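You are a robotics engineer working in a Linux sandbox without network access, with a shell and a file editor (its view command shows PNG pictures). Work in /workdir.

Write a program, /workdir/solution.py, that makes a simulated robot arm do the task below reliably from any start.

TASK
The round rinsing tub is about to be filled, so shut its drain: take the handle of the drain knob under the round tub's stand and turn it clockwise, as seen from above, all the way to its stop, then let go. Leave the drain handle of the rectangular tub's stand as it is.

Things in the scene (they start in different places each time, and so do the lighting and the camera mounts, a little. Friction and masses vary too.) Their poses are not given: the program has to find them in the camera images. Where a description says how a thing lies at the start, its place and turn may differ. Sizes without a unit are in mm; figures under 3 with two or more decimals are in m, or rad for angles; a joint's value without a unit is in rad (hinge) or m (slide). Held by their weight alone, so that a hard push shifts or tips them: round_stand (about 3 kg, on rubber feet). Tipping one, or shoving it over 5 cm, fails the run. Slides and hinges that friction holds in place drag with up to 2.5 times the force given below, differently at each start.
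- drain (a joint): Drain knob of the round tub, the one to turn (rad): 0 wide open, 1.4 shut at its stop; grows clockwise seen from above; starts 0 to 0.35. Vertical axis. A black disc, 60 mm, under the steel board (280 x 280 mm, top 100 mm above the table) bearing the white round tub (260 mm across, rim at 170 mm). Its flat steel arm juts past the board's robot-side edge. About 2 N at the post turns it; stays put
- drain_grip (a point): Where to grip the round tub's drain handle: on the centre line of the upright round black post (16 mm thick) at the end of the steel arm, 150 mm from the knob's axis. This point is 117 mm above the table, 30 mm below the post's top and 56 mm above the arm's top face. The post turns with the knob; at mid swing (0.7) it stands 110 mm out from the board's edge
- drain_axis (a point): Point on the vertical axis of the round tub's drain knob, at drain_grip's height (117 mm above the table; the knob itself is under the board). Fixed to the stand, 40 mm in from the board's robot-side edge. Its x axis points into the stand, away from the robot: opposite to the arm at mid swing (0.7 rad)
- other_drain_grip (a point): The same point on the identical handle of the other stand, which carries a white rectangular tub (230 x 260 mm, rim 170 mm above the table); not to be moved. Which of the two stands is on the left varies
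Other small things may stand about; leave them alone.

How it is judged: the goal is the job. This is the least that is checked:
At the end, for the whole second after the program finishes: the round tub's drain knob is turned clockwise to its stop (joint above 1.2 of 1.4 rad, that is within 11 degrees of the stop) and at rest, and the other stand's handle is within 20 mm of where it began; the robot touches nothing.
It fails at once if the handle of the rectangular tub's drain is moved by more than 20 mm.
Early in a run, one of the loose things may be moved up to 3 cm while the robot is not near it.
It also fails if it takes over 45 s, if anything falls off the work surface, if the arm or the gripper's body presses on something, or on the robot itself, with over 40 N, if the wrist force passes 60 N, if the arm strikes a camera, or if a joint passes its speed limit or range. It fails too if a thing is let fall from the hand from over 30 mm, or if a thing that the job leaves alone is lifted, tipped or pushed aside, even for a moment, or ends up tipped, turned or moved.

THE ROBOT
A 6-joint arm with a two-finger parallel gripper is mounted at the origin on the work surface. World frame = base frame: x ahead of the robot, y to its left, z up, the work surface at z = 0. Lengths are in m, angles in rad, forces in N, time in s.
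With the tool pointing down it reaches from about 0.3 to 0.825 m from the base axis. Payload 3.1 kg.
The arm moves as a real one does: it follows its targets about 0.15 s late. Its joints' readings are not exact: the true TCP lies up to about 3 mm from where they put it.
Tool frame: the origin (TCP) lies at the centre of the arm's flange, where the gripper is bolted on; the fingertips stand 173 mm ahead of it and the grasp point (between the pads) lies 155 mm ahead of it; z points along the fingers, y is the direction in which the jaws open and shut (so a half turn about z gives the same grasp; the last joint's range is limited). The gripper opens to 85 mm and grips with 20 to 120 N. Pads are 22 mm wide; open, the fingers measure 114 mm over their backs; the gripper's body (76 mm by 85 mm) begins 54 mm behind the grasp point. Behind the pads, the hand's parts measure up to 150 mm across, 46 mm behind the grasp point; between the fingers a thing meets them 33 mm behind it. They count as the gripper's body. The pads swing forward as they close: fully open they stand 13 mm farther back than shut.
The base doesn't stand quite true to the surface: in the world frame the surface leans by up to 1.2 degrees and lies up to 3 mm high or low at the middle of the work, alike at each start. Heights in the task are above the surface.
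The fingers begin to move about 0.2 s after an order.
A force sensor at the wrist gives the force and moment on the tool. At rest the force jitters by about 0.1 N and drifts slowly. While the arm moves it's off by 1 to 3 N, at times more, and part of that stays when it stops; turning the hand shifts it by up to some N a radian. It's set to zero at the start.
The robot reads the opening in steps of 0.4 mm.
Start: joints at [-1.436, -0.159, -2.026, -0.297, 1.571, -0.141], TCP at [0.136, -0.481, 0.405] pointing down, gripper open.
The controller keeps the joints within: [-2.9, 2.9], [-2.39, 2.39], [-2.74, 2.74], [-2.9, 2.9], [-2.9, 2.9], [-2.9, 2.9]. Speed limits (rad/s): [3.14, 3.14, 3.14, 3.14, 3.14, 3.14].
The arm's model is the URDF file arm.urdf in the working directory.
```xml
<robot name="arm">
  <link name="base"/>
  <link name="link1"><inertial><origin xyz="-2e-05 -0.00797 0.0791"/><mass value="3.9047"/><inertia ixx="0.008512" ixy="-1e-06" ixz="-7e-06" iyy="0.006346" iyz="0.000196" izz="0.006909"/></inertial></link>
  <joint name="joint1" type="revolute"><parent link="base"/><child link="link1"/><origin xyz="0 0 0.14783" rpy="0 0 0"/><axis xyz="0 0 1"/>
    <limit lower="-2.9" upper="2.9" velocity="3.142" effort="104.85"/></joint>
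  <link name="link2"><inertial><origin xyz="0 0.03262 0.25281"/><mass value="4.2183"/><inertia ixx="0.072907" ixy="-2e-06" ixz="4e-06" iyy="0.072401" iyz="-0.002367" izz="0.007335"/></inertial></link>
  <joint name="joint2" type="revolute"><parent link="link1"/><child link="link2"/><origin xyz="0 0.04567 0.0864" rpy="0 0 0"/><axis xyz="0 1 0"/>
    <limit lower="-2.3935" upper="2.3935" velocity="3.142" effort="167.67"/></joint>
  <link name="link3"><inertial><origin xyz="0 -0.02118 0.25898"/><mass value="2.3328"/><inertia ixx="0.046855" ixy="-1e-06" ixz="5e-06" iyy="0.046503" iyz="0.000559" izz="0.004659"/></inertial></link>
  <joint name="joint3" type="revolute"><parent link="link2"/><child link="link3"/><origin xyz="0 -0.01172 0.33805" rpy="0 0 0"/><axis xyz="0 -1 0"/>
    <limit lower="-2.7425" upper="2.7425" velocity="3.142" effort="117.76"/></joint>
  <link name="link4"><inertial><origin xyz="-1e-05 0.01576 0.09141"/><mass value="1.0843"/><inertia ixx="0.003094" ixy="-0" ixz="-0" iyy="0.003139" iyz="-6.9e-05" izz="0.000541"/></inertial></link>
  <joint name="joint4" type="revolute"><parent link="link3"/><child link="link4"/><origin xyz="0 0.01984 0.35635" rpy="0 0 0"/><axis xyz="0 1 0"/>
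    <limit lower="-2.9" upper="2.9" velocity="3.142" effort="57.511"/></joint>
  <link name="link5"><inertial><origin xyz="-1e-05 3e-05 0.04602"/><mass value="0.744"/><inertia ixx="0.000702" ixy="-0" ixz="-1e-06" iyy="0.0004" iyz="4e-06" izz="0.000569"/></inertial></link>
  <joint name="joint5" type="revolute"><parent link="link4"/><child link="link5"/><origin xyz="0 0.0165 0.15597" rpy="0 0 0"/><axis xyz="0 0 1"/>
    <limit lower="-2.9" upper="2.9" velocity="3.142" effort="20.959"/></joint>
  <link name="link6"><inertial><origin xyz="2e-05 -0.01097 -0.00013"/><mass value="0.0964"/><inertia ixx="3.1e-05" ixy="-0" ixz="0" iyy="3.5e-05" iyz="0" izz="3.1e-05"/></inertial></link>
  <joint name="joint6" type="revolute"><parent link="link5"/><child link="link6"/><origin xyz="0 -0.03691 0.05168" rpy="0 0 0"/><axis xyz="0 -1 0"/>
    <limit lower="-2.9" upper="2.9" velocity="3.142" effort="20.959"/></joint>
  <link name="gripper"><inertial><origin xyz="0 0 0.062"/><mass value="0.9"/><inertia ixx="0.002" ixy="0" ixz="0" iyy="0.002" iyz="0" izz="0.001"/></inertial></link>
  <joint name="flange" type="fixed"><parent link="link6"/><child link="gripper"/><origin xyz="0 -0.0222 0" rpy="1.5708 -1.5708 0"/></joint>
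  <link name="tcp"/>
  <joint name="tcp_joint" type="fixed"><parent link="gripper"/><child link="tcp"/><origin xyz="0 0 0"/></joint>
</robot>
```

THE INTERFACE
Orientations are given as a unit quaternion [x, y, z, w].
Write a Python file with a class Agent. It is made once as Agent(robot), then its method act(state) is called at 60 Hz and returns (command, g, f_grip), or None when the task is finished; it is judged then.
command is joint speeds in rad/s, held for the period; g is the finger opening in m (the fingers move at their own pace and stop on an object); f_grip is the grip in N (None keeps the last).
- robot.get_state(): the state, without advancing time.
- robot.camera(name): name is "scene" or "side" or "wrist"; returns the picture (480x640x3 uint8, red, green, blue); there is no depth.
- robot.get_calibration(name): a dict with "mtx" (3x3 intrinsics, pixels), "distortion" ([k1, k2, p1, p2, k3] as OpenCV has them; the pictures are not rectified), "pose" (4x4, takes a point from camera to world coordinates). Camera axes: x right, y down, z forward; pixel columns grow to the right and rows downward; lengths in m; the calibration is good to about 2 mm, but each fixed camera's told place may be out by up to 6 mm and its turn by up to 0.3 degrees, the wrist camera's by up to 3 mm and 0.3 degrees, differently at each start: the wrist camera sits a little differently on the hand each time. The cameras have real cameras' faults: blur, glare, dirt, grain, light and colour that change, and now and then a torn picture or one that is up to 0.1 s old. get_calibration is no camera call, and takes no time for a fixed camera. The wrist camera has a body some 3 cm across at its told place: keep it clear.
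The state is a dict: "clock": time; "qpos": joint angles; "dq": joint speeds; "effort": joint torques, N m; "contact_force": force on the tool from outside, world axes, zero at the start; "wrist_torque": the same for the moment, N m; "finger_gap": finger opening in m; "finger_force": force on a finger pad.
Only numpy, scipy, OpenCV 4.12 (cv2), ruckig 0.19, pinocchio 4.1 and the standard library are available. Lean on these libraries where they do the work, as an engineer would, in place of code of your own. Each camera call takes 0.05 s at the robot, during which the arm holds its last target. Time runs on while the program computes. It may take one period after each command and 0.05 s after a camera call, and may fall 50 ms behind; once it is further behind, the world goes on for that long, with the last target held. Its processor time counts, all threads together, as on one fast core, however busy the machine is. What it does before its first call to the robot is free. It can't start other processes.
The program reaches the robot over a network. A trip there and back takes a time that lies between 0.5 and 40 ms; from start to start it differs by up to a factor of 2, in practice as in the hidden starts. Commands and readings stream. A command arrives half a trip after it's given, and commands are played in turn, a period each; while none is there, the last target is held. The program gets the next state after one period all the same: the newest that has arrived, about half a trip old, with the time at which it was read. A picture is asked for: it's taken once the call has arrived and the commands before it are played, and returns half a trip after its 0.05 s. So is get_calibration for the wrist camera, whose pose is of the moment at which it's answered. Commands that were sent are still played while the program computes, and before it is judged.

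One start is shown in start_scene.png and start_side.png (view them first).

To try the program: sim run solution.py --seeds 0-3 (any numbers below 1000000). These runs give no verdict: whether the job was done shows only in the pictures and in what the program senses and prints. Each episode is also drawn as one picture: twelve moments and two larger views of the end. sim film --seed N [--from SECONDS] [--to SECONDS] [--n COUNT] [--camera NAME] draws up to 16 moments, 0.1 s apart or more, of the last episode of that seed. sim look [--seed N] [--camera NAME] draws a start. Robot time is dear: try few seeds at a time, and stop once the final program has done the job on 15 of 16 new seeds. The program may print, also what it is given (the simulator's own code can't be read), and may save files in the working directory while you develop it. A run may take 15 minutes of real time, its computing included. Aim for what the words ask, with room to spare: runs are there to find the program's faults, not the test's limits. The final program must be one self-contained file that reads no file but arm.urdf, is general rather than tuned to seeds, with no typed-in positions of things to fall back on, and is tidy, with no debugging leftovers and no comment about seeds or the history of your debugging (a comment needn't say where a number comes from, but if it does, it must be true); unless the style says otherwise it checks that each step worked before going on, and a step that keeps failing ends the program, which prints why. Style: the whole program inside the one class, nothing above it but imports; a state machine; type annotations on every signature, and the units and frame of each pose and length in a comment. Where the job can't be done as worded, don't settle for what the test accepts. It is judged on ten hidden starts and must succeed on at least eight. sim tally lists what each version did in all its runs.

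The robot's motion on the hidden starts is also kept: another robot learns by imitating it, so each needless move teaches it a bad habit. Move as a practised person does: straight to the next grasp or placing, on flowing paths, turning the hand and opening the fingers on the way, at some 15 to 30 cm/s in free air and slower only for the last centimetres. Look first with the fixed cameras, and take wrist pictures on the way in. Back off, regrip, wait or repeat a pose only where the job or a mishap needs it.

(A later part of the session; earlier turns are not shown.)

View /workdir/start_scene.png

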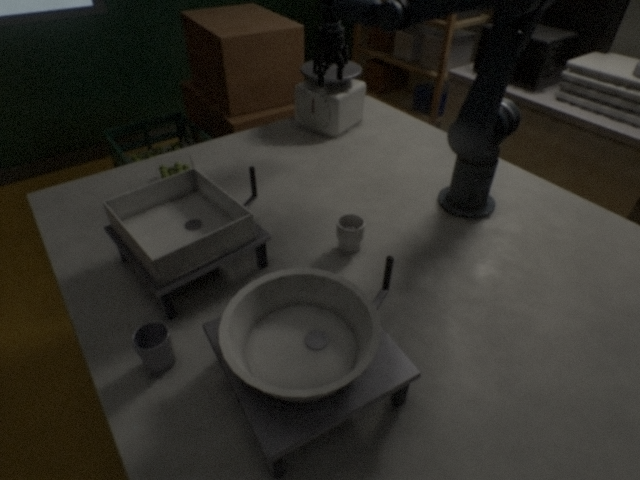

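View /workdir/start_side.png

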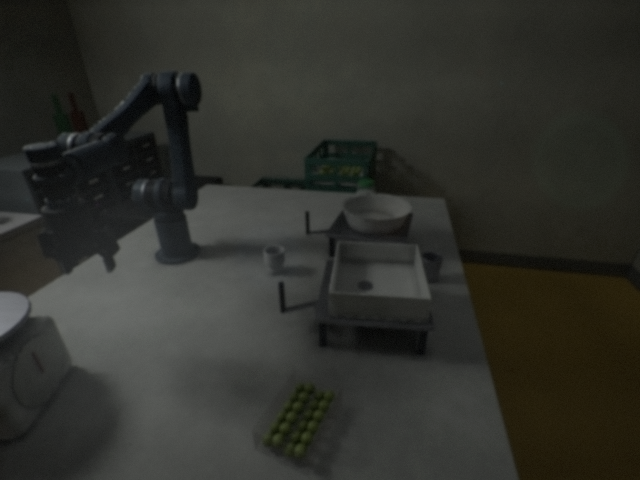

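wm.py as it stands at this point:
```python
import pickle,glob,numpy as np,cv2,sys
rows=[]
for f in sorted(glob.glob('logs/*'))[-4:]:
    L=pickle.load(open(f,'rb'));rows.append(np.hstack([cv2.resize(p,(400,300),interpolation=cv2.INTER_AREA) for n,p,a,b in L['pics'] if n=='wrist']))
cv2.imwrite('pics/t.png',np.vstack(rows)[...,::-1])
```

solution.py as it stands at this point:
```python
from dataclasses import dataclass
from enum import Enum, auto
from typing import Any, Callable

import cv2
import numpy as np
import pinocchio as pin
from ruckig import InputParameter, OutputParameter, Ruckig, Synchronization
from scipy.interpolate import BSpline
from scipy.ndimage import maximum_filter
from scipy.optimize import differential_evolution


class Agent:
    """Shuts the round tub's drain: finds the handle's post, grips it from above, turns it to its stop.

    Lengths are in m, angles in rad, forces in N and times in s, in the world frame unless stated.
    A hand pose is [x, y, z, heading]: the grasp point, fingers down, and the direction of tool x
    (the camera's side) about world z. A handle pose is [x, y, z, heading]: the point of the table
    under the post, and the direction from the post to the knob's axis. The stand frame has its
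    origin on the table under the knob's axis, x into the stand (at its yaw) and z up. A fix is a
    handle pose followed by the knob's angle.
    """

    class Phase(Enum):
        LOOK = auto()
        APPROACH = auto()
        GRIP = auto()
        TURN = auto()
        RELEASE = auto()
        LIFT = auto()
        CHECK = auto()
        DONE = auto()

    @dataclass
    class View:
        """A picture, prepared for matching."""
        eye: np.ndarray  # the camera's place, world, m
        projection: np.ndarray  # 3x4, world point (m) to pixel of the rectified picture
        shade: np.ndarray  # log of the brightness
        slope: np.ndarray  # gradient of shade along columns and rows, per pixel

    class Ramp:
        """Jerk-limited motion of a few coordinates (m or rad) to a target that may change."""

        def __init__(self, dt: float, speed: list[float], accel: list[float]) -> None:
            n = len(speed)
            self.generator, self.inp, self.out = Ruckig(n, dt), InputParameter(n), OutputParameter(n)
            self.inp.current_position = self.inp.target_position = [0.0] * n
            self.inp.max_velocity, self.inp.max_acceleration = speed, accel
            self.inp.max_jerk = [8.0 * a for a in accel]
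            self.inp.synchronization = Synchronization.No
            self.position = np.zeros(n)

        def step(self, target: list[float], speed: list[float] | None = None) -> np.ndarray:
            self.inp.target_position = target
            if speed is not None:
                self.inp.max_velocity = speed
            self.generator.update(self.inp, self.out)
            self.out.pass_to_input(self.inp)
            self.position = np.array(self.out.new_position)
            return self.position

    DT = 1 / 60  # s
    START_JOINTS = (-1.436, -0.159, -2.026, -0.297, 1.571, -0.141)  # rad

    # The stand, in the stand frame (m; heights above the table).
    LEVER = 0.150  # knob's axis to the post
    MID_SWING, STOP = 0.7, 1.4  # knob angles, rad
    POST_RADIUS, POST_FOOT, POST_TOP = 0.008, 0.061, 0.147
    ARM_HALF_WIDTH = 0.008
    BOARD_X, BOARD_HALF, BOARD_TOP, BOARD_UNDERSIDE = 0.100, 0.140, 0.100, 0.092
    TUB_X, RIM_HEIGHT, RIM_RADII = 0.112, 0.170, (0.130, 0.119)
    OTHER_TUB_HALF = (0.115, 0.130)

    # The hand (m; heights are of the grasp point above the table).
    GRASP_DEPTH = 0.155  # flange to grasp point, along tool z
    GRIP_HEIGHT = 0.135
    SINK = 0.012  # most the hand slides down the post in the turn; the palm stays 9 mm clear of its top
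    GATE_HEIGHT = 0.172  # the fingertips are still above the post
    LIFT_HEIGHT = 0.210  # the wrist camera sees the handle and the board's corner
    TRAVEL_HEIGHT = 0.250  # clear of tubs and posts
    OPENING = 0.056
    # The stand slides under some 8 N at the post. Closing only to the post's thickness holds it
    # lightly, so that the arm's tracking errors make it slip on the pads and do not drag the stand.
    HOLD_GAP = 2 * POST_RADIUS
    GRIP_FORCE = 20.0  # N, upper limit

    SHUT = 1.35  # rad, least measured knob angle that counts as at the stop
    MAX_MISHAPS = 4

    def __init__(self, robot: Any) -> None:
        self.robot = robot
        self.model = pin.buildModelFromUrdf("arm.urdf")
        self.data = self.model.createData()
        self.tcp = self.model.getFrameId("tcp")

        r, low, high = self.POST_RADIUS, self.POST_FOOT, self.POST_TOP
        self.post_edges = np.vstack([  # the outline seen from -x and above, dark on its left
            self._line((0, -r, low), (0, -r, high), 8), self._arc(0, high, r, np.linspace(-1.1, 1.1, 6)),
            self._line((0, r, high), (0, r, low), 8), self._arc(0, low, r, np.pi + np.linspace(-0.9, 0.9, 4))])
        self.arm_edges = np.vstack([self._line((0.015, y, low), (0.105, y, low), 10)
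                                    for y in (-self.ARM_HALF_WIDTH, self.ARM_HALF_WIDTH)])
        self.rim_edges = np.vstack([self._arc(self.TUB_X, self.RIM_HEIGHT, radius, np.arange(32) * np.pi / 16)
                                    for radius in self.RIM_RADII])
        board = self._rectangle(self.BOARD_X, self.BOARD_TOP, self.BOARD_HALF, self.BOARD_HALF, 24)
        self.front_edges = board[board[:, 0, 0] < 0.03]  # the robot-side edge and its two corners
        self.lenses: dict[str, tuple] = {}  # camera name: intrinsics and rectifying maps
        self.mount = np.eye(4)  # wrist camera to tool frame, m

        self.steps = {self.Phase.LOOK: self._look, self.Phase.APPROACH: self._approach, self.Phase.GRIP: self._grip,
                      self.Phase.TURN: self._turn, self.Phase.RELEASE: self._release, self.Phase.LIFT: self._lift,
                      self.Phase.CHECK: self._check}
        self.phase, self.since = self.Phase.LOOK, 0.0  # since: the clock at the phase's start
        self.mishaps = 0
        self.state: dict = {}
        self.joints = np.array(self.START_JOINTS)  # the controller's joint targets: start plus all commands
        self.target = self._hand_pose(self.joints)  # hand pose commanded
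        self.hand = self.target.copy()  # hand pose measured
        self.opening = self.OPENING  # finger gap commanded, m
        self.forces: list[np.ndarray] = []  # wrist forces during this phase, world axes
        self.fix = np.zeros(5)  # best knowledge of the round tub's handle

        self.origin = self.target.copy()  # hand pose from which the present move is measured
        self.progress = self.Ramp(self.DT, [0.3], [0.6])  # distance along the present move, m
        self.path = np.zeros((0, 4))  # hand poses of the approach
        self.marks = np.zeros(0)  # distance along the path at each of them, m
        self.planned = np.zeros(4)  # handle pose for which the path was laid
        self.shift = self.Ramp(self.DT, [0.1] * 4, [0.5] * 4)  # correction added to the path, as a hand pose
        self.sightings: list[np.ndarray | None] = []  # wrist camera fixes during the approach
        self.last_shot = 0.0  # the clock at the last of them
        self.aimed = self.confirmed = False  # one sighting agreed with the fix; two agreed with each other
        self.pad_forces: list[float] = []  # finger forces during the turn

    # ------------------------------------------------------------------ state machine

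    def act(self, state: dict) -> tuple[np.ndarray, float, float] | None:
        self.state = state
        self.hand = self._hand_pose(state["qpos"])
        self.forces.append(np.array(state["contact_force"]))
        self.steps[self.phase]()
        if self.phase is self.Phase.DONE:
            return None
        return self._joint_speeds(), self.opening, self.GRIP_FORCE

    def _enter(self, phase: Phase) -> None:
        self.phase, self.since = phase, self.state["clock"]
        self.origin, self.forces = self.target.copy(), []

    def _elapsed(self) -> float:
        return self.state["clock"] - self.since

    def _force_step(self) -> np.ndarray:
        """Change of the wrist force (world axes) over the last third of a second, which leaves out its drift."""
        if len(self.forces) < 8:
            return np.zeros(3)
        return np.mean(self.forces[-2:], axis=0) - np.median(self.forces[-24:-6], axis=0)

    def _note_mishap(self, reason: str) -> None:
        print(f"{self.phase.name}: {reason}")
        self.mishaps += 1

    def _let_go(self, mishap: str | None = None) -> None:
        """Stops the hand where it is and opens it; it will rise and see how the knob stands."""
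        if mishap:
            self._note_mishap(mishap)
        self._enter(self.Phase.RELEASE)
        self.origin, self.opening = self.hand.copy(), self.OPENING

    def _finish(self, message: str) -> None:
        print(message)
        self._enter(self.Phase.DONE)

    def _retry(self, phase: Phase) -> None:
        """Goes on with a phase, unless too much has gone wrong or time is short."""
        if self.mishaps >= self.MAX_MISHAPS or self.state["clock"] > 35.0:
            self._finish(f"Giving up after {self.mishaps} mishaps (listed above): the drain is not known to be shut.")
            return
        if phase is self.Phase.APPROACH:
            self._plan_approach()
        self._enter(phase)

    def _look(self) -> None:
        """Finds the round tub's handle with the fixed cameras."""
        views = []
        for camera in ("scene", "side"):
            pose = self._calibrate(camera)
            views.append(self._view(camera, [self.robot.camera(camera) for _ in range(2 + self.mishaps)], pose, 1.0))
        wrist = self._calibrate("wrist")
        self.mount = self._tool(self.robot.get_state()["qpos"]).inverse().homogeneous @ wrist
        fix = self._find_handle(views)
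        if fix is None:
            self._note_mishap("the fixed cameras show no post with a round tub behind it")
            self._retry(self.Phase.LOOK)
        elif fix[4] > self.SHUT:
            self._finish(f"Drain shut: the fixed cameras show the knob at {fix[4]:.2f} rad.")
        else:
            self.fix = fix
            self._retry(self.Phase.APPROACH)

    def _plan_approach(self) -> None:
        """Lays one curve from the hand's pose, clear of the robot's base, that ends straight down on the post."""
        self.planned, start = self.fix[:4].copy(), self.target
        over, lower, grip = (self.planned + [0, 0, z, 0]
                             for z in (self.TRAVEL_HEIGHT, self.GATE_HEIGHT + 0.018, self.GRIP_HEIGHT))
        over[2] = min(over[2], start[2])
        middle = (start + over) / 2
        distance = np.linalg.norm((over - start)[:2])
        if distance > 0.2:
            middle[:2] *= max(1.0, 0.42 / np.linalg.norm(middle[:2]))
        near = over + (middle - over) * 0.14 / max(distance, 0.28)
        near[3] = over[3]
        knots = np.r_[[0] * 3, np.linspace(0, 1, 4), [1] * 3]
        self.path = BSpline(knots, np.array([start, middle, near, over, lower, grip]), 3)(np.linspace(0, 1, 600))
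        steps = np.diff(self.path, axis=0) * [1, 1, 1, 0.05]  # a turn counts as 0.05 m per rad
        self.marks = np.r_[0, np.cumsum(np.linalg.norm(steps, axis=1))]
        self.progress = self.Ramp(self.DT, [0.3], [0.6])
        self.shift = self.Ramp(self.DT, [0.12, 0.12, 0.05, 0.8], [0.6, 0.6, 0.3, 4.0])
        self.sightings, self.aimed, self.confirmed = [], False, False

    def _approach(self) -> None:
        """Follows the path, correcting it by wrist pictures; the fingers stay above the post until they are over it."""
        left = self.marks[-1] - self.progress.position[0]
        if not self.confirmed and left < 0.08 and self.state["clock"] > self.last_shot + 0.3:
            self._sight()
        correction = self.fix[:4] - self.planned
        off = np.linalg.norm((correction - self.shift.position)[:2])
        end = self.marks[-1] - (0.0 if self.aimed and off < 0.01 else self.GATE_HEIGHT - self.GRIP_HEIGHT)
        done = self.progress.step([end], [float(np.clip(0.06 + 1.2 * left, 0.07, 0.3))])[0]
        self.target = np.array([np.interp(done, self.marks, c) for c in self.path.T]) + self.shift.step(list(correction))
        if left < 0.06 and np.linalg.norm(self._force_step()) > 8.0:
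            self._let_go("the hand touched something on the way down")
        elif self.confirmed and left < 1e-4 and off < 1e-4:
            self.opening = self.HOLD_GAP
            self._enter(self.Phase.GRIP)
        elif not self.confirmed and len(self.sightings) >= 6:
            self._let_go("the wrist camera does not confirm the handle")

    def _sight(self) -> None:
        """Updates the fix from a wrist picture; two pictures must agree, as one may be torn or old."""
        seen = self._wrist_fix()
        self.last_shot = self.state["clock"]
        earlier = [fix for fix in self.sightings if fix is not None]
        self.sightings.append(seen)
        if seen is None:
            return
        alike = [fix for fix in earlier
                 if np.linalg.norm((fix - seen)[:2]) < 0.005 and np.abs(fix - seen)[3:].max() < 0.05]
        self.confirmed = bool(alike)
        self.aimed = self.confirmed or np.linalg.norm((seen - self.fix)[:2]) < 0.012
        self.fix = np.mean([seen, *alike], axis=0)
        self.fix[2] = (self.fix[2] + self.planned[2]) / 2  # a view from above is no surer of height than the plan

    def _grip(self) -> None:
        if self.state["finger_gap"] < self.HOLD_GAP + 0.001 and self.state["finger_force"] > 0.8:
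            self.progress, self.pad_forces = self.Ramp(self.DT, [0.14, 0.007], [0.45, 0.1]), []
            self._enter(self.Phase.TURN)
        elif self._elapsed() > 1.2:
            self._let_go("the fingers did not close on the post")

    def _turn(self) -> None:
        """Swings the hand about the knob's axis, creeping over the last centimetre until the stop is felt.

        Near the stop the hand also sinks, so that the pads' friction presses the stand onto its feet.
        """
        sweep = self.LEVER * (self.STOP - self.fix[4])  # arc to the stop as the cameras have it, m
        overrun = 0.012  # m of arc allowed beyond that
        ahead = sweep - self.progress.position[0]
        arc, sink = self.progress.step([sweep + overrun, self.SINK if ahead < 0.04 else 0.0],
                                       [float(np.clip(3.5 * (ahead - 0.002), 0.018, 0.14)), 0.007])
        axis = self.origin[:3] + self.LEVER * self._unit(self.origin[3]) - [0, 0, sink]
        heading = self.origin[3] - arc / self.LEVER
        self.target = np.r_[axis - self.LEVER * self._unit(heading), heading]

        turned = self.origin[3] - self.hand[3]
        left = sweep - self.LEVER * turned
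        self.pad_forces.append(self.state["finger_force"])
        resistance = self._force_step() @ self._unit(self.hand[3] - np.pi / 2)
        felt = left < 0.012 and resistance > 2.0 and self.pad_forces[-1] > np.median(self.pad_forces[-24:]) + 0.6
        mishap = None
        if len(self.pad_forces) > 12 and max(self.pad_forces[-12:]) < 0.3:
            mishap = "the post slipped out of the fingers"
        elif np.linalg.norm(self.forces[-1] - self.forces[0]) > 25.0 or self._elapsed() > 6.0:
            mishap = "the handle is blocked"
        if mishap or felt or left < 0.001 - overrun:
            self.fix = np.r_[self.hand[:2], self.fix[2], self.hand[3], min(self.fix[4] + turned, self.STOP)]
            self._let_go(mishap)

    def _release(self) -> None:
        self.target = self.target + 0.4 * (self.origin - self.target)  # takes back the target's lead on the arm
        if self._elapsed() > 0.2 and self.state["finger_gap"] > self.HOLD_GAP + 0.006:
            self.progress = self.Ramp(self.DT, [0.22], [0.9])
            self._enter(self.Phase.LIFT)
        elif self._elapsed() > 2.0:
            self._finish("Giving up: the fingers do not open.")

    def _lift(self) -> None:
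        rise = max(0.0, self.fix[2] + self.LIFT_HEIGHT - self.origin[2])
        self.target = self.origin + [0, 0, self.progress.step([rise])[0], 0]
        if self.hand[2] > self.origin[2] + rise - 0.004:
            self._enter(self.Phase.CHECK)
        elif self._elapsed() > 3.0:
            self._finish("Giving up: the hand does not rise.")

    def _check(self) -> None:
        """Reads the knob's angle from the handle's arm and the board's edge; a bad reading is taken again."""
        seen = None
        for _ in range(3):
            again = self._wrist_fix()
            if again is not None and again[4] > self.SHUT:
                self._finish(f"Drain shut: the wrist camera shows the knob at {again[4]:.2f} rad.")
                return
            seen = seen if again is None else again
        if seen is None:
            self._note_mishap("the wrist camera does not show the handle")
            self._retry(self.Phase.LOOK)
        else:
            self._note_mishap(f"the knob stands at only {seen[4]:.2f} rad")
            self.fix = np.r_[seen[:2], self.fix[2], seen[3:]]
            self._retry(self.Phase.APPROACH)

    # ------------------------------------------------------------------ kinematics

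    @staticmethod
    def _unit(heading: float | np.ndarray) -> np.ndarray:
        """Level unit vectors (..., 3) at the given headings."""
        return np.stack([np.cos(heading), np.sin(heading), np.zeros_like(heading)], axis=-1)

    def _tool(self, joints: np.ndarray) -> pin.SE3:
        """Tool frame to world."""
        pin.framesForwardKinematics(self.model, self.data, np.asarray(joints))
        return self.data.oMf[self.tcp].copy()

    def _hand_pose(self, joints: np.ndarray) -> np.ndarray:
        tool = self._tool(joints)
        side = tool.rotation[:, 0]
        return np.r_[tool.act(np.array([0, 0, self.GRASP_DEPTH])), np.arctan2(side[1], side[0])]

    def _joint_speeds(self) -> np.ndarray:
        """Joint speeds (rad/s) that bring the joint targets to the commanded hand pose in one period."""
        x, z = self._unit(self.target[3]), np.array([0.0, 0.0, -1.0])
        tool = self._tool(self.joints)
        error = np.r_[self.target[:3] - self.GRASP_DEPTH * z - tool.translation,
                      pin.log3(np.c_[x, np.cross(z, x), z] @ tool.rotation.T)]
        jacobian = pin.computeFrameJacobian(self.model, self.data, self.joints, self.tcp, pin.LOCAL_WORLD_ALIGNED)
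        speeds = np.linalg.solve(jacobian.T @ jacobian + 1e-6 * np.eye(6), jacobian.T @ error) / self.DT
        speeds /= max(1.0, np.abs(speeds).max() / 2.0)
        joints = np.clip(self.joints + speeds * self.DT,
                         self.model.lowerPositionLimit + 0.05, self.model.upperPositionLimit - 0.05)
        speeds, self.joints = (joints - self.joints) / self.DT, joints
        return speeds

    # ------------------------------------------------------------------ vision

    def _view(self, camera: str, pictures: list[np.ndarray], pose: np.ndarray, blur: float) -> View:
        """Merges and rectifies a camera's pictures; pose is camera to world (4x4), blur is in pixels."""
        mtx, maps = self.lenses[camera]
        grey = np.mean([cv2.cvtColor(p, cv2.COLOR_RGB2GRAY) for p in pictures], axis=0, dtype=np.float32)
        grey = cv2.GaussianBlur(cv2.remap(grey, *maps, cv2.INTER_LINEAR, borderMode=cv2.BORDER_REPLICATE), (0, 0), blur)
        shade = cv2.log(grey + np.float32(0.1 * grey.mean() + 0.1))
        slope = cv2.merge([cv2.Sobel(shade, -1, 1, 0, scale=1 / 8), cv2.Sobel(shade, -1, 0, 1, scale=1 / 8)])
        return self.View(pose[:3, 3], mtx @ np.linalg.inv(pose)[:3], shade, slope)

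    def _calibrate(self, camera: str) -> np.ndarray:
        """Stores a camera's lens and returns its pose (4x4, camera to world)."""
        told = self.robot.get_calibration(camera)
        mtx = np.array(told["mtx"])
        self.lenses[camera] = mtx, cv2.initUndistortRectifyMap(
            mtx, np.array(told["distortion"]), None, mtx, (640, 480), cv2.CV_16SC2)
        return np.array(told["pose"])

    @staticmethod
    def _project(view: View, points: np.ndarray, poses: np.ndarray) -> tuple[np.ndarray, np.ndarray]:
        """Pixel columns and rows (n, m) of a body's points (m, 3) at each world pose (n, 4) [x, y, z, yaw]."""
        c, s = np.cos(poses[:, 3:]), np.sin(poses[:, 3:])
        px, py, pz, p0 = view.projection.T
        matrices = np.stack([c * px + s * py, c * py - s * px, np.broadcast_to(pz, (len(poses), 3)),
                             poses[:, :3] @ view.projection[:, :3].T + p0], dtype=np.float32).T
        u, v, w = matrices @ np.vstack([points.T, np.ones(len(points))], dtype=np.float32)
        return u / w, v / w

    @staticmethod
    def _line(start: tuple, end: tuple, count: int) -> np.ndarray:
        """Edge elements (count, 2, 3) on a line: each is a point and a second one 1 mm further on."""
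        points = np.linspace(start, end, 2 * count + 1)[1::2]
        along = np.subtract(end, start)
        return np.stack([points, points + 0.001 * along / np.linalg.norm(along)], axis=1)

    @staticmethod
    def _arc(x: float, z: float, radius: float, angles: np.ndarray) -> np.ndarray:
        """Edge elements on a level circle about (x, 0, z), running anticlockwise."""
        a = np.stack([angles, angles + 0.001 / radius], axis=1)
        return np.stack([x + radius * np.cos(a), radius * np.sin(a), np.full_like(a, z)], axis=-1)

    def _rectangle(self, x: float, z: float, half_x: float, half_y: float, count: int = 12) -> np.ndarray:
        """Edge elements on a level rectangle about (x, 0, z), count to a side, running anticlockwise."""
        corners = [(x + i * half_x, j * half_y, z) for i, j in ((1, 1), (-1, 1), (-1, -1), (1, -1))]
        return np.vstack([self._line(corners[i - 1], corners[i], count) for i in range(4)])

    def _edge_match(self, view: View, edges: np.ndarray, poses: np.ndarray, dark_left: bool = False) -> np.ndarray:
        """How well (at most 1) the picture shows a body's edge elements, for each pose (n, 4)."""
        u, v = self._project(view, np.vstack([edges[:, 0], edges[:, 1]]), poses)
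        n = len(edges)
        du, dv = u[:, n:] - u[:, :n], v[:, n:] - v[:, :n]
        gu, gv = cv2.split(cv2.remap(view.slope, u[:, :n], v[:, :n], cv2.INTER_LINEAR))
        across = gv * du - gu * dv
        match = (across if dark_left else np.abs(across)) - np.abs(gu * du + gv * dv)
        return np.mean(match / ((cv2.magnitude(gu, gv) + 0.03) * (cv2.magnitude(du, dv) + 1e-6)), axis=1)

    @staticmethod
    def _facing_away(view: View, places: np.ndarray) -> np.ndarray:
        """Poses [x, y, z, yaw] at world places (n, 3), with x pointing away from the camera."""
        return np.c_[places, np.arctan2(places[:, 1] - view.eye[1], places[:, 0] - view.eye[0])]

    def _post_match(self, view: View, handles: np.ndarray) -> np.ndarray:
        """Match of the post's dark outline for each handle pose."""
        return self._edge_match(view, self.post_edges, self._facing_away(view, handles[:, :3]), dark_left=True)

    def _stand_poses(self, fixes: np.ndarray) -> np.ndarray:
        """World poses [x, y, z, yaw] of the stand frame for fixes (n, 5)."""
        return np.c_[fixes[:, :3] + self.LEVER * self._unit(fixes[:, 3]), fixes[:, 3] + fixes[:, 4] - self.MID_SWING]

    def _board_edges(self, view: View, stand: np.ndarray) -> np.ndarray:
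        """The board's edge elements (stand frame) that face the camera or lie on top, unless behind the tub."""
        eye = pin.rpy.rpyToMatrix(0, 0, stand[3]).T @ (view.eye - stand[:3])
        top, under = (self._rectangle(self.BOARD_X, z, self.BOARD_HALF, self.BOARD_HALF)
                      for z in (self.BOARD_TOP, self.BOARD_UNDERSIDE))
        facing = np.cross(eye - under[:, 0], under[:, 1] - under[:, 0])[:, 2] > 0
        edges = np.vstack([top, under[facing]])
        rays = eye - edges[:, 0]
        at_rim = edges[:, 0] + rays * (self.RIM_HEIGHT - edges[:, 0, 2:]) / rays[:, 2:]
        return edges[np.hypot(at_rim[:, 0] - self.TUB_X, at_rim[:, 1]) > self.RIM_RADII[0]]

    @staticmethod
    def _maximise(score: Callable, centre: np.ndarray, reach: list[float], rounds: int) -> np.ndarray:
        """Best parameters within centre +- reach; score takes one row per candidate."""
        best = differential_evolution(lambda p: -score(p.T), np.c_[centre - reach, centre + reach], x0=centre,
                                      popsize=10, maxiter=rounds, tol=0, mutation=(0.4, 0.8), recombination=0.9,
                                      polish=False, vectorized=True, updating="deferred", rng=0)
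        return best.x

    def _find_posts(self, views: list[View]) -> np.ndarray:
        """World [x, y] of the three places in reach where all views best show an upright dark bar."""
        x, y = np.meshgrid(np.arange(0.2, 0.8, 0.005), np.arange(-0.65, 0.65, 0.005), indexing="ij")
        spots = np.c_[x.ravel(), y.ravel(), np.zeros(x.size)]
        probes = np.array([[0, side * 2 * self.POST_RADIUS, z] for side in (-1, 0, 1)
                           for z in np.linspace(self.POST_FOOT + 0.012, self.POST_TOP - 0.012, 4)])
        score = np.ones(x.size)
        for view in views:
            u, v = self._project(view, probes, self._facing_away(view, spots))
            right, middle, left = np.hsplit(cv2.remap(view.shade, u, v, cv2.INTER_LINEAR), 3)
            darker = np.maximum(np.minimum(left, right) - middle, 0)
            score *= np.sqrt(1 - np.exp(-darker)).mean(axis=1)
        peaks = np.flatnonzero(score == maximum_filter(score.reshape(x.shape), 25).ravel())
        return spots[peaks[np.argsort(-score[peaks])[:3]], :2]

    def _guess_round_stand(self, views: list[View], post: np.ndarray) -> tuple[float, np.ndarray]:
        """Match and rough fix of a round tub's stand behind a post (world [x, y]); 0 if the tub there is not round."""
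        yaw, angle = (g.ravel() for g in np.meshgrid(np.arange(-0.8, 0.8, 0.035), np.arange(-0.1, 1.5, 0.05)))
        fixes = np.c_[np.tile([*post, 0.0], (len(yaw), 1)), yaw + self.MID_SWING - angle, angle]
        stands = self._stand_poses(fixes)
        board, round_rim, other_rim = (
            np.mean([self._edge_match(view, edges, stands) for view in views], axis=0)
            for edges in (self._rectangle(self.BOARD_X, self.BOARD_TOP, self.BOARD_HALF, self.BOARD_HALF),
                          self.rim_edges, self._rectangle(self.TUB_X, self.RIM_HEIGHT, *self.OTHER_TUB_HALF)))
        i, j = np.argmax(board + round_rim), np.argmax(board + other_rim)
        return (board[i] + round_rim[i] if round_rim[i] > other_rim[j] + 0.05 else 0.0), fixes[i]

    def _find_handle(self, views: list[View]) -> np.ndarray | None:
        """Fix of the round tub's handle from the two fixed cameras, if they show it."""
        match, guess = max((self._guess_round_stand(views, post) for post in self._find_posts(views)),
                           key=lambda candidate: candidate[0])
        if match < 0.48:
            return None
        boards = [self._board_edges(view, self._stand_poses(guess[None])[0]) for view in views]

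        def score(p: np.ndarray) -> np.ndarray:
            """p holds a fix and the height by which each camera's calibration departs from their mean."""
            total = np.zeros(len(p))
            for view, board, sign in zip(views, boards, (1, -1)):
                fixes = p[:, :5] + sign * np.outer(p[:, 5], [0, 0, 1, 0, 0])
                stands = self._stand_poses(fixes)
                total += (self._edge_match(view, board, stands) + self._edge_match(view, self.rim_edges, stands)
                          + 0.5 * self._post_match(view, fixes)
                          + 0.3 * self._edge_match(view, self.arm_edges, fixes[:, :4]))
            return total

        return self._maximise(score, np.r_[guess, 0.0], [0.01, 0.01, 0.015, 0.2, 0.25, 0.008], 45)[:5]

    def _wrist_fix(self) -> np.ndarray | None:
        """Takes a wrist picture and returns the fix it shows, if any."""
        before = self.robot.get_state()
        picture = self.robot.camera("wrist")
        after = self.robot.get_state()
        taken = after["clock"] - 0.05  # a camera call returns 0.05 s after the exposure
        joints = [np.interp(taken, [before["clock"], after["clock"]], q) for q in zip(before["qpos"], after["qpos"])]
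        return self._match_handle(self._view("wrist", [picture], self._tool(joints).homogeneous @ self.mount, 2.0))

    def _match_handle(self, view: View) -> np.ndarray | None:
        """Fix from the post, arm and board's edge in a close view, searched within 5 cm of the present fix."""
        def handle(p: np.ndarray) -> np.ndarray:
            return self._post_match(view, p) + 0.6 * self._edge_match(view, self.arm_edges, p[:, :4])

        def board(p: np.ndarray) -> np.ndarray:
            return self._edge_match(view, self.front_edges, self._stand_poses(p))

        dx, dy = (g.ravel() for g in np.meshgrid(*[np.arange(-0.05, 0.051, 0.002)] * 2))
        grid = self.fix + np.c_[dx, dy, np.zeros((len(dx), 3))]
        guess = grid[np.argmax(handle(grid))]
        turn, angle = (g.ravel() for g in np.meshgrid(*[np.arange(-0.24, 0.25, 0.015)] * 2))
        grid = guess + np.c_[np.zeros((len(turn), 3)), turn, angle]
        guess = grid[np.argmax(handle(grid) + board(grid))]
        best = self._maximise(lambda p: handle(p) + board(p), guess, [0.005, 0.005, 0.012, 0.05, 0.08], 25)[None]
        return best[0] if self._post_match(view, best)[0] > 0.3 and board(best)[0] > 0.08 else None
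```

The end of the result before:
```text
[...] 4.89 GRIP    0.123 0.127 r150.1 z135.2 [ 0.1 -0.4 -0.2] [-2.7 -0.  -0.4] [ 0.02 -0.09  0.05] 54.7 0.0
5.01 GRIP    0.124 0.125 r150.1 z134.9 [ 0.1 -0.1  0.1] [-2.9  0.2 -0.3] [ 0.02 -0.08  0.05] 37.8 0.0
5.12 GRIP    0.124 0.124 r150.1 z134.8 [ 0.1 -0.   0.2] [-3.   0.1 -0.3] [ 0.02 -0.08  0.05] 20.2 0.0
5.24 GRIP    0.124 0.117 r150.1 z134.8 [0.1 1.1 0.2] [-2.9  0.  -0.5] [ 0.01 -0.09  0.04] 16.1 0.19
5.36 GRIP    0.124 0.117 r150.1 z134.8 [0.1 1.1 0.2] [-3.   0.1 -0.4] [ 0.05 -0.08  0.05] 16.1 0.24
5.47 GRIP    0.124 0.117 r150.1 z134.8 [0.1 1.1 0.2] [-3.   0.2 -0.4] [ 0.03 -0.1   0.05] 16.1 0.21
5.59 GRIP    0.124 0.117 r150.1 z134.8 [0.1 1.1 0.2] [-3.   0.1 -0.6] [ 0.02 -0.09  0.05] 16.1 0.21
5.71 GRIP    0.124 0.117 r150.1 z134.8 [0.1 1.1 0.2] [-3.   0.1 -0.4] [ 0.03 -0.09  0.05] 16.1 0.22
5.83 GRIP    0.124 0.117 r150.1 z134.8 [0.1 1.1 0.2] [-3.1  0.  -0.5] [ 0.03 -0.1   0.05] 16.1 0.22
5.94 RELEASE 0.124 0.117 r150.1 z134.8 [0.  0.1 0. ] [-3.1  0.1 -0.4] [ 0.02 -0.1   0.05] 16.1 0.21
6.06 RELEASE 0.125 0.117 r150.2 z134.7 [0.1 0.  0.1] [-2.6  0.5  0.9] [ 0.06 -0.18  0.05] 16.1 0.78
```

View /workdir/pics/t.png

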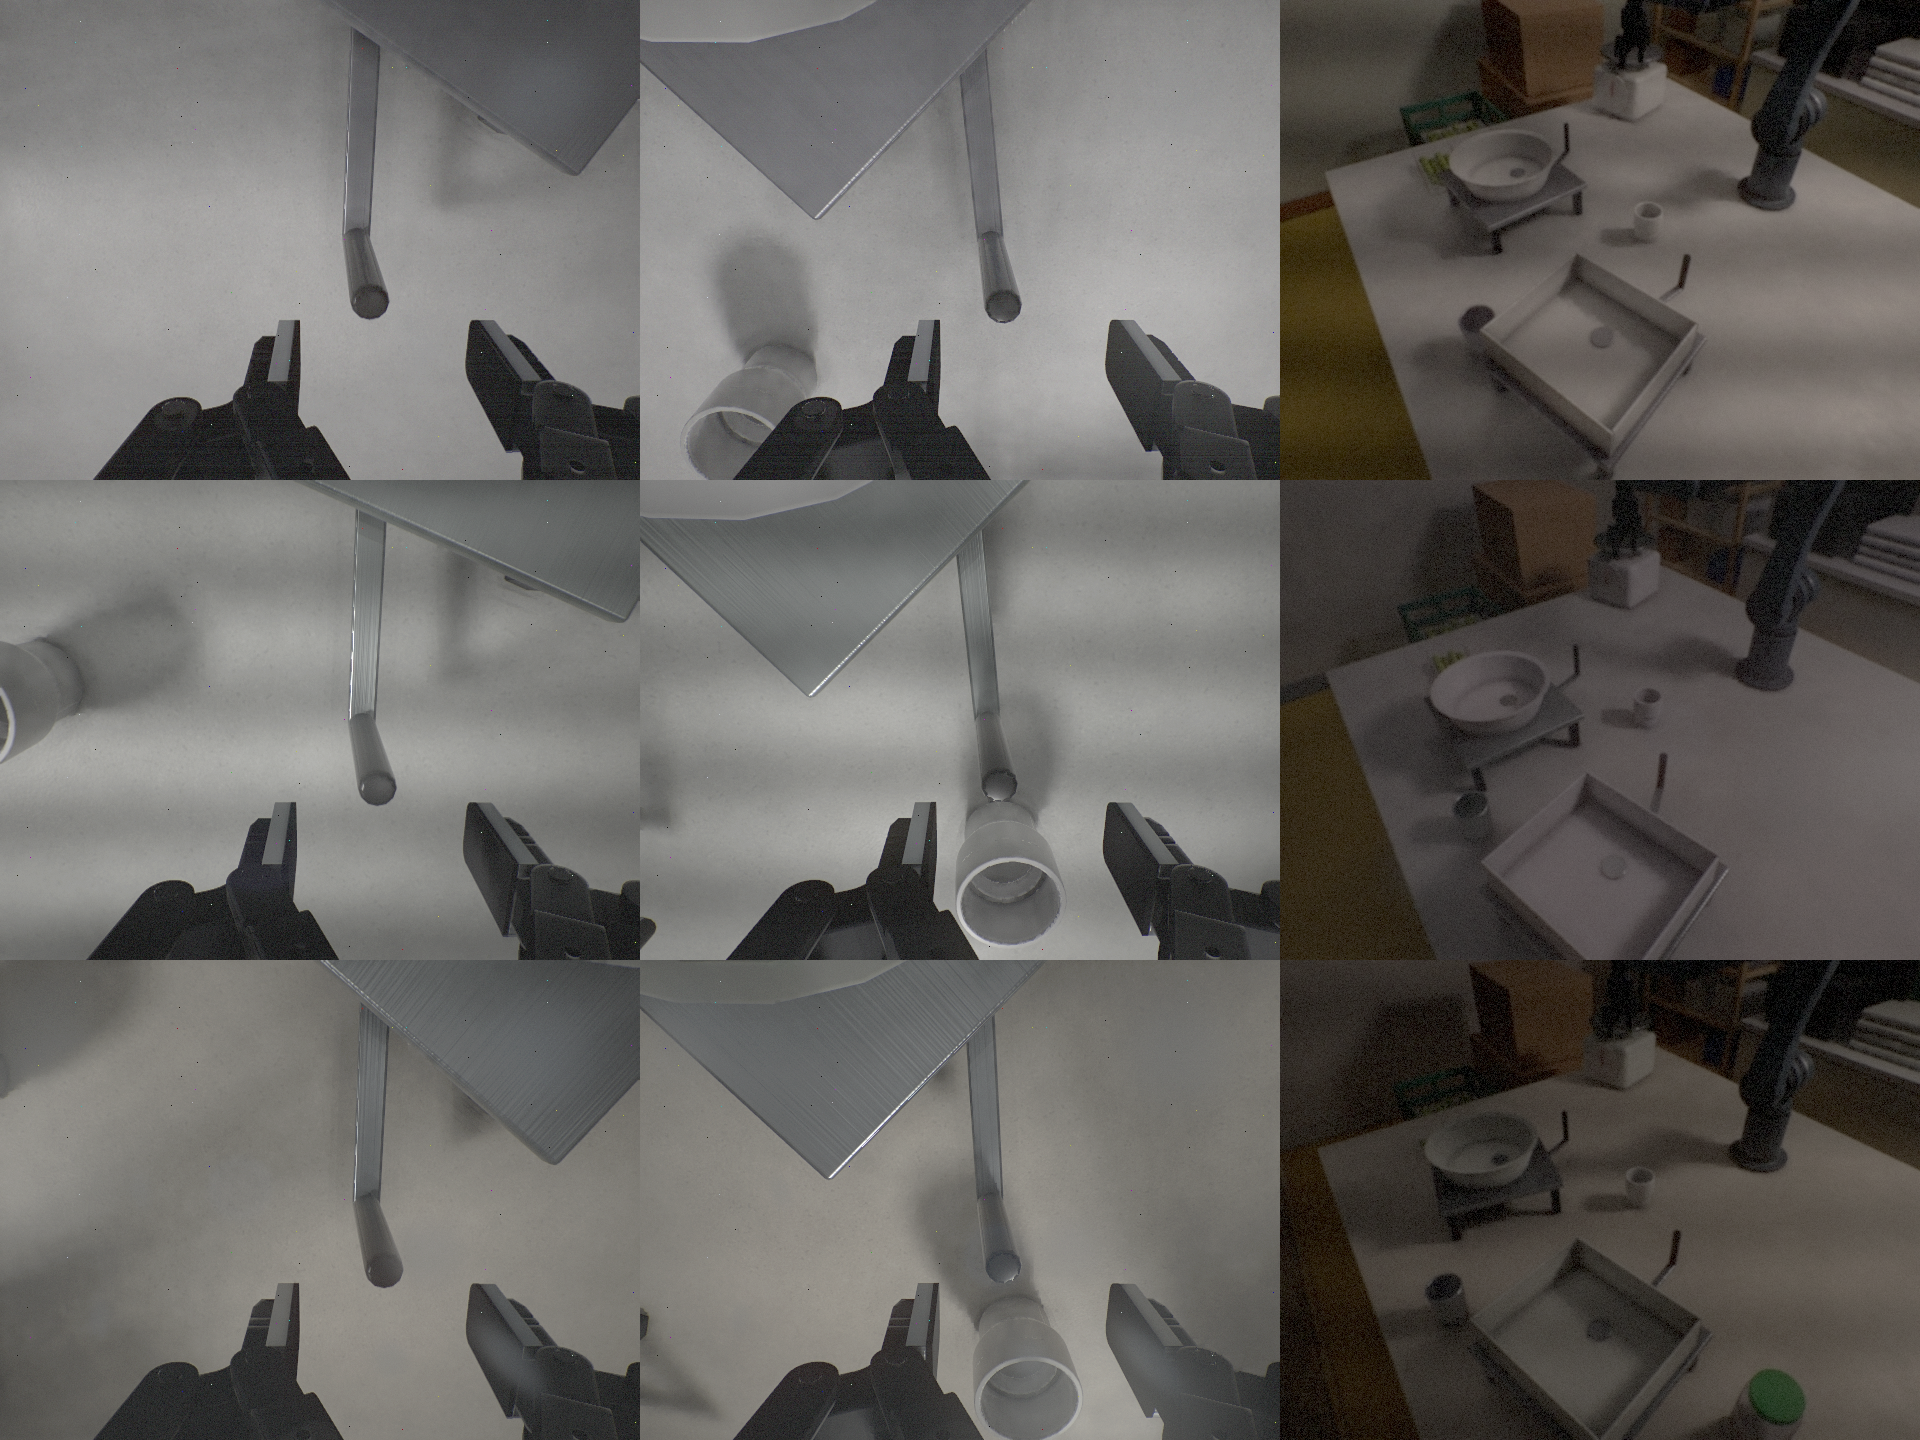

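```bash
cd /workdir; python - <<'E'
s=open('solution.py').read()
def between(a,b,new):
    global s
    i=s.index(a);j=s.index(b,i) if b else len(s);s=s[:i]+new+s[j:]
def rep(a,b):
    global s
    assert a in s,a
    s=s.replace(a,b)
rep("HOLD_GAP = 2 * POST_RADIUS","HOLD_GAP = 2 * POST_RADIUS - 0.0001")
rep('self.state["finger_force"] > 0.8','self.state["finger_force"] > 0.1')
rep("self.progress, self.pad_forces = self.Ramp(self.DT, [0.14, 0.007], [0.45, 0.1]), []","self.progress = self.Ramp(self.DT, [0.14, 0.007], [0.45, 0.1])\n            self.pad_forces, self.arcs = [], [0.0] * self.LAG")
rep("        self.pad_forces: list[float] = []  # finger forces during the turn\n","        self.pad_forces: list[float] = []  # finger forces during the turn\n        self.arcs: list[float] = []  # arc lengths commanded during the turn, m\n")
rep("    START_JOINTS","    LAG = 11  # periods from a command to its showing in the readings\n    START_JOINTS")
between('        sweep = self.LEVER * (self.STOP','    def _release','''        axis = self.origin[:3] + self.LEVER * self._unit(self.origin[3])
        heading = np.arctan2(axis[1] - self.hand[1], axis[0] - self.hand[0])  # the handle's, by the hand's place
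        angle = self.fix[4] + self.origin[3] - heading  # the knob's
        left = self.LEVER * (self.STOP - angle)  # arc to the stop as the cameras have it, m
        ahead = left - (self.arcs[-1] - self.arcs[-self.LAG])  # the same once the commands under way are played
        arc, sink = self.progress.step([self.LEVER * (self.STOP - self.fix[4]) + 0.04, self.SINK if ahead < 0.04 else 0.0],
                                       [float(np.clip(3.5 * (ahead - 0.003), 0.018, 0.14)), 0.007])
        self.arcs.append(arc)
        lead = self.origin[3] - arc / self.LEVER
        # The arm yields to the knob's drag by a centimetre or more, but its wrist does not: turn that with the handle.
        aligned = heading - (left - ahead) / self.LEVER
        self.target = np.r_[axis - self.LEVER * self._unit(lead) - [0, 0, sink],
                            self.target[3] + np.clip(0.3 * (aligned - self.target[3]), -0.03, 0.0)]

        self.pad_forces.append(self.state["finger_force"])
        resistance = self._force_step() @ self._unit(heading - np.pi / 2)
        felt = left < 0.010 and resistance > 2.0 and self.pad_forces[-1] > np.median(self.pad_forces[-24:]) + 0.6
        mishap = None
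        if len(self.pad_forces) > 20 and max(self.pad_forces[-20:]) < 0.05:
            mishap = "the post slipped out of the fingers"
        elif np.linalg.norm(self.forces[-1] - self.forces[0]) > 25.0 or self._elapsed() > 6.0:
            mishap = "the handle is blocked"
        if mishap or (felt and len(self.pad_forces) > 40) or left < -0.012:
            self.fix = np.r_[self.hand[:2], self.fix[2], heading, min(angle, self.STOP)]
            self._let_go(mishap)

''')
open('solution.py','w').write(s)
E
cat > p6.py <<'E'
import pickle,glob,cv2,numpy as np,time,sys
from solution import Agent
np.set_printoptions(precision=3,suppress=True,linewidth=200)
class R:
    def get_calibration(s,n): return L['cal'][n]
A=Agent(R());tiles=[]
for f in sorted(glob.glob('logs/*')):
    L=pickle.load(open(f,'rb'))
    if 'wr' not in L: continue
    A._calibrate('wrist');print(f)
    for (n,p,a,b),(prior,got) in zip([x for x in L['pics'] if x[0]=='wrist'],L['wr']):
        A.fix=prior;t=time.process_time()
        w=(b['clock']-.05-a['clock'])/(b['clock']-a['clock']);q=a['qpos']+w*(b['qpos']-a['qpos'])
        v=A._view(n,[p],A._tool(q).homogeneous@L['mount'],2.0);r=A._match_handle(v);t=time.process_time()-t
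        if r is None: print('   None');continue
        x=r[None];sc=np.r_[A._post_match(v,x),A._edge_match(v,A.arm_edges,x[:,:4]),A._edge_match(v,A.front_edges,A._stand_poses(x))]
        print('  ',r,'yaw %.3f'%(r[3]+r[4]-.7),'was %.3f'%(np.nan if got is None else got[4]),sc,round(t,2))
        if '129541' in f:
          im=cv2.cvtColor(cv2.normalize(v.shade,None,0,255,cv2.NORM_MINMAX).astype(np.uint8),cv2.COLOR_GRAY2BGR)
          for E,P in((A.post_edges,A._facing_away(v,x[:,:3])),(A.arm_edges,x[:,:4]),(A.front_edges,A._stand_poses(x))):
            for u,vv in zip(*[k[0] for k in A._project(v,E[:,0],P)]): cv2.circle(im,(int(round(u)),int(round(vv))),1,(0,0,255),-1)
          tiles.append(im[:400])
cv2.imwrite('pics/t.png',np.vstack([np.hstack(tiles[i:i+3]) for i in (2,5,8)]))
E
OMP_NUM_THREADS=1 python p6.py | tail -42
```

View /workdir/pics/t.png

```text
   [ 0.517 -0.372 -0.002  0.815  0.021] yaw 0.136 was 0.021 [0.615 0.455 0.236] 0.06
   [ 0.517 -0.372 -0.     0.816  0.001] yaw 0.118 was 0.001 [0.656 0.411 0.285] 0.06
   [ 0.494 -0.179 -0.001 -0.583  1.392] yaw 0.109 was 1.392 [0.668 0.623 0.316] 0.06
logs/1799217452833024200.pkl
   [ 0.408 -0.424 -0.007  0.615  0.181] yaw 0.095 was 0.181 [0.653 0.407 0.206] 0.06
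   [ 0.405 -0.425 -0.01   0.605  0.192] yaw 0.097 was 0.192 [0.708 0.48  0.208] 0.06
   [ 0.402 -0.252  0.    -0.571  1.354] yaw 0.083 was 1.354 [0.659 0.546 0.259] 0.06
logs/1799217466824722106.pkl
   [ 0.451  0.282 -0.002  0.466  0.121] yaw -0.113 was 0.121 [0.577 0.441 0.257] 0.06
   [ 0.449  0.28  -0.006  0.456  0.127] yaw -0.116 was 0.127 [0.565 0.51  0.276] 0.06
   [ 0.448  0.28  -0.009  0.447  0.13 ] yaw -0.124 was 0.130 [0.592 0.476 0.3  ] 0.06
   [ 0.448  0.28  -0.009  0.446  0.13 ] yaw -0.124 was 0.130 [0.596 0.471 0.306] 0.06
   [ 0.448  0.28  -0.008  0.447  0.129] yaw -0.124 was 0.129 [0.59  0.457 0.313] 0.06
   [ 0.448  0.28  -0.008  0.448  0.13 ] yaw -0.122 was 0.130 [0.591 0.452 0.319] 0.06
   [ 0.448  0.28  -0.009  0.445  0.133] yaw -0.123 was 0.133 [0.591 0.493 0.308] 0.06
   [ 0.487  0.458 -0.004 -0.832  1.385] yaw -0.147 was 1.385 [0.568 0.473 0.324] 0.06
logs/1799217479129625382.pkl
   [ 0.502  0.1   -0.007  0.459  0.068] yaw -0.173 was 0.068 [0.521 0.706 0.259] 0.06
   [ 0.5    0.1   -0.008  0.455  0.097] yaw -0.149 was 0.097 [0.565 0.739 0.275] 0.06
   [ 0.542  0.284 -0.005 -0.875  1.403] yaw -0.172 was 1.403 [0.624 0.551 0.263] 0.06
logs/1799217479491129541.pkl
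   [ 0.469 -0.255 -0.005  0.342  0.382] yaw 0.023 was 0.382 [0.667 0.356 0.225] 0.06
   [ 0.468 -0.255 -0.006  0.332  0.368] yaw -0.000 was 0.368 [0.666 0.348 0.217] 0.06
   [ 0.486 -0.105 -0.011 -0.652  1.261] yaw -0.091 was 1.261 [0.343 0.638 0.178] 0.06
   None
   None
   None
   [ 0.489 -0.108 -0.007 -0.644  1.306] yaw -0.038 was 1.306 [0.315 0.606 0.238] 0.06
   [ 0.486 -0.106 -0.01  -0.644  1.258] yaw -0.086 was 1.258 [0.344 0.622 0.19 ] 0.07
   [ 0.487 -0.104 -0.014 -0.665  1.274] yaw -0.091 was 1.274 [0.375 0.621 0.205] 0.06
   [ 0.487 -0.103 -0.015 -0.665  1.279] yaw -0.086 was 1.279 [0.331 0.623 0.175] 0.06
   [ 0.487 -0.103 -0.015 -0.665  1.279] yaw -0.086 was 1.279 [0.343 0.616 0.2  ] 0.07
   [ 0.492 -0.106 -0.002 -0.672  1.358] yaw -0.015 was 1.358 [0.331 0.578 0.272] 0.07
   None
   None
   [ 0.486 -0.103 -0.012 -0.655  1.248] yaw -0.107 was 1.248 [0.432 0.6   0.164] 0.06
   [ 0.486 -0.103 -0.01  -0.657  1.275] yaw -0.082 was 1.275 [0.433 0.647 0.162] 0.07
   [ 0.494 -0.1   -0.009 -0.707  1.363] yaw -0.044 was 1.363 [0.371 0.588 0.224] 0.07
logs/1799217483783799825.pkl
   [ 0.443 -0.318 -0.006  0.414  0.056] yaw -0.230 was 0.056 [0.588 0.312 0.215] 0.06
   [ 0.441 -0.32  -0.007  0.41   0.073] yaw -0.217 was 0.073 [0.608 0.353 0.22 ] 0.06
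   [ 0.488 -0.133 -0.006 -0.917  1.354] yaw -0.264 was 1.354 [0.322 0.63  0.287] 0.06
```

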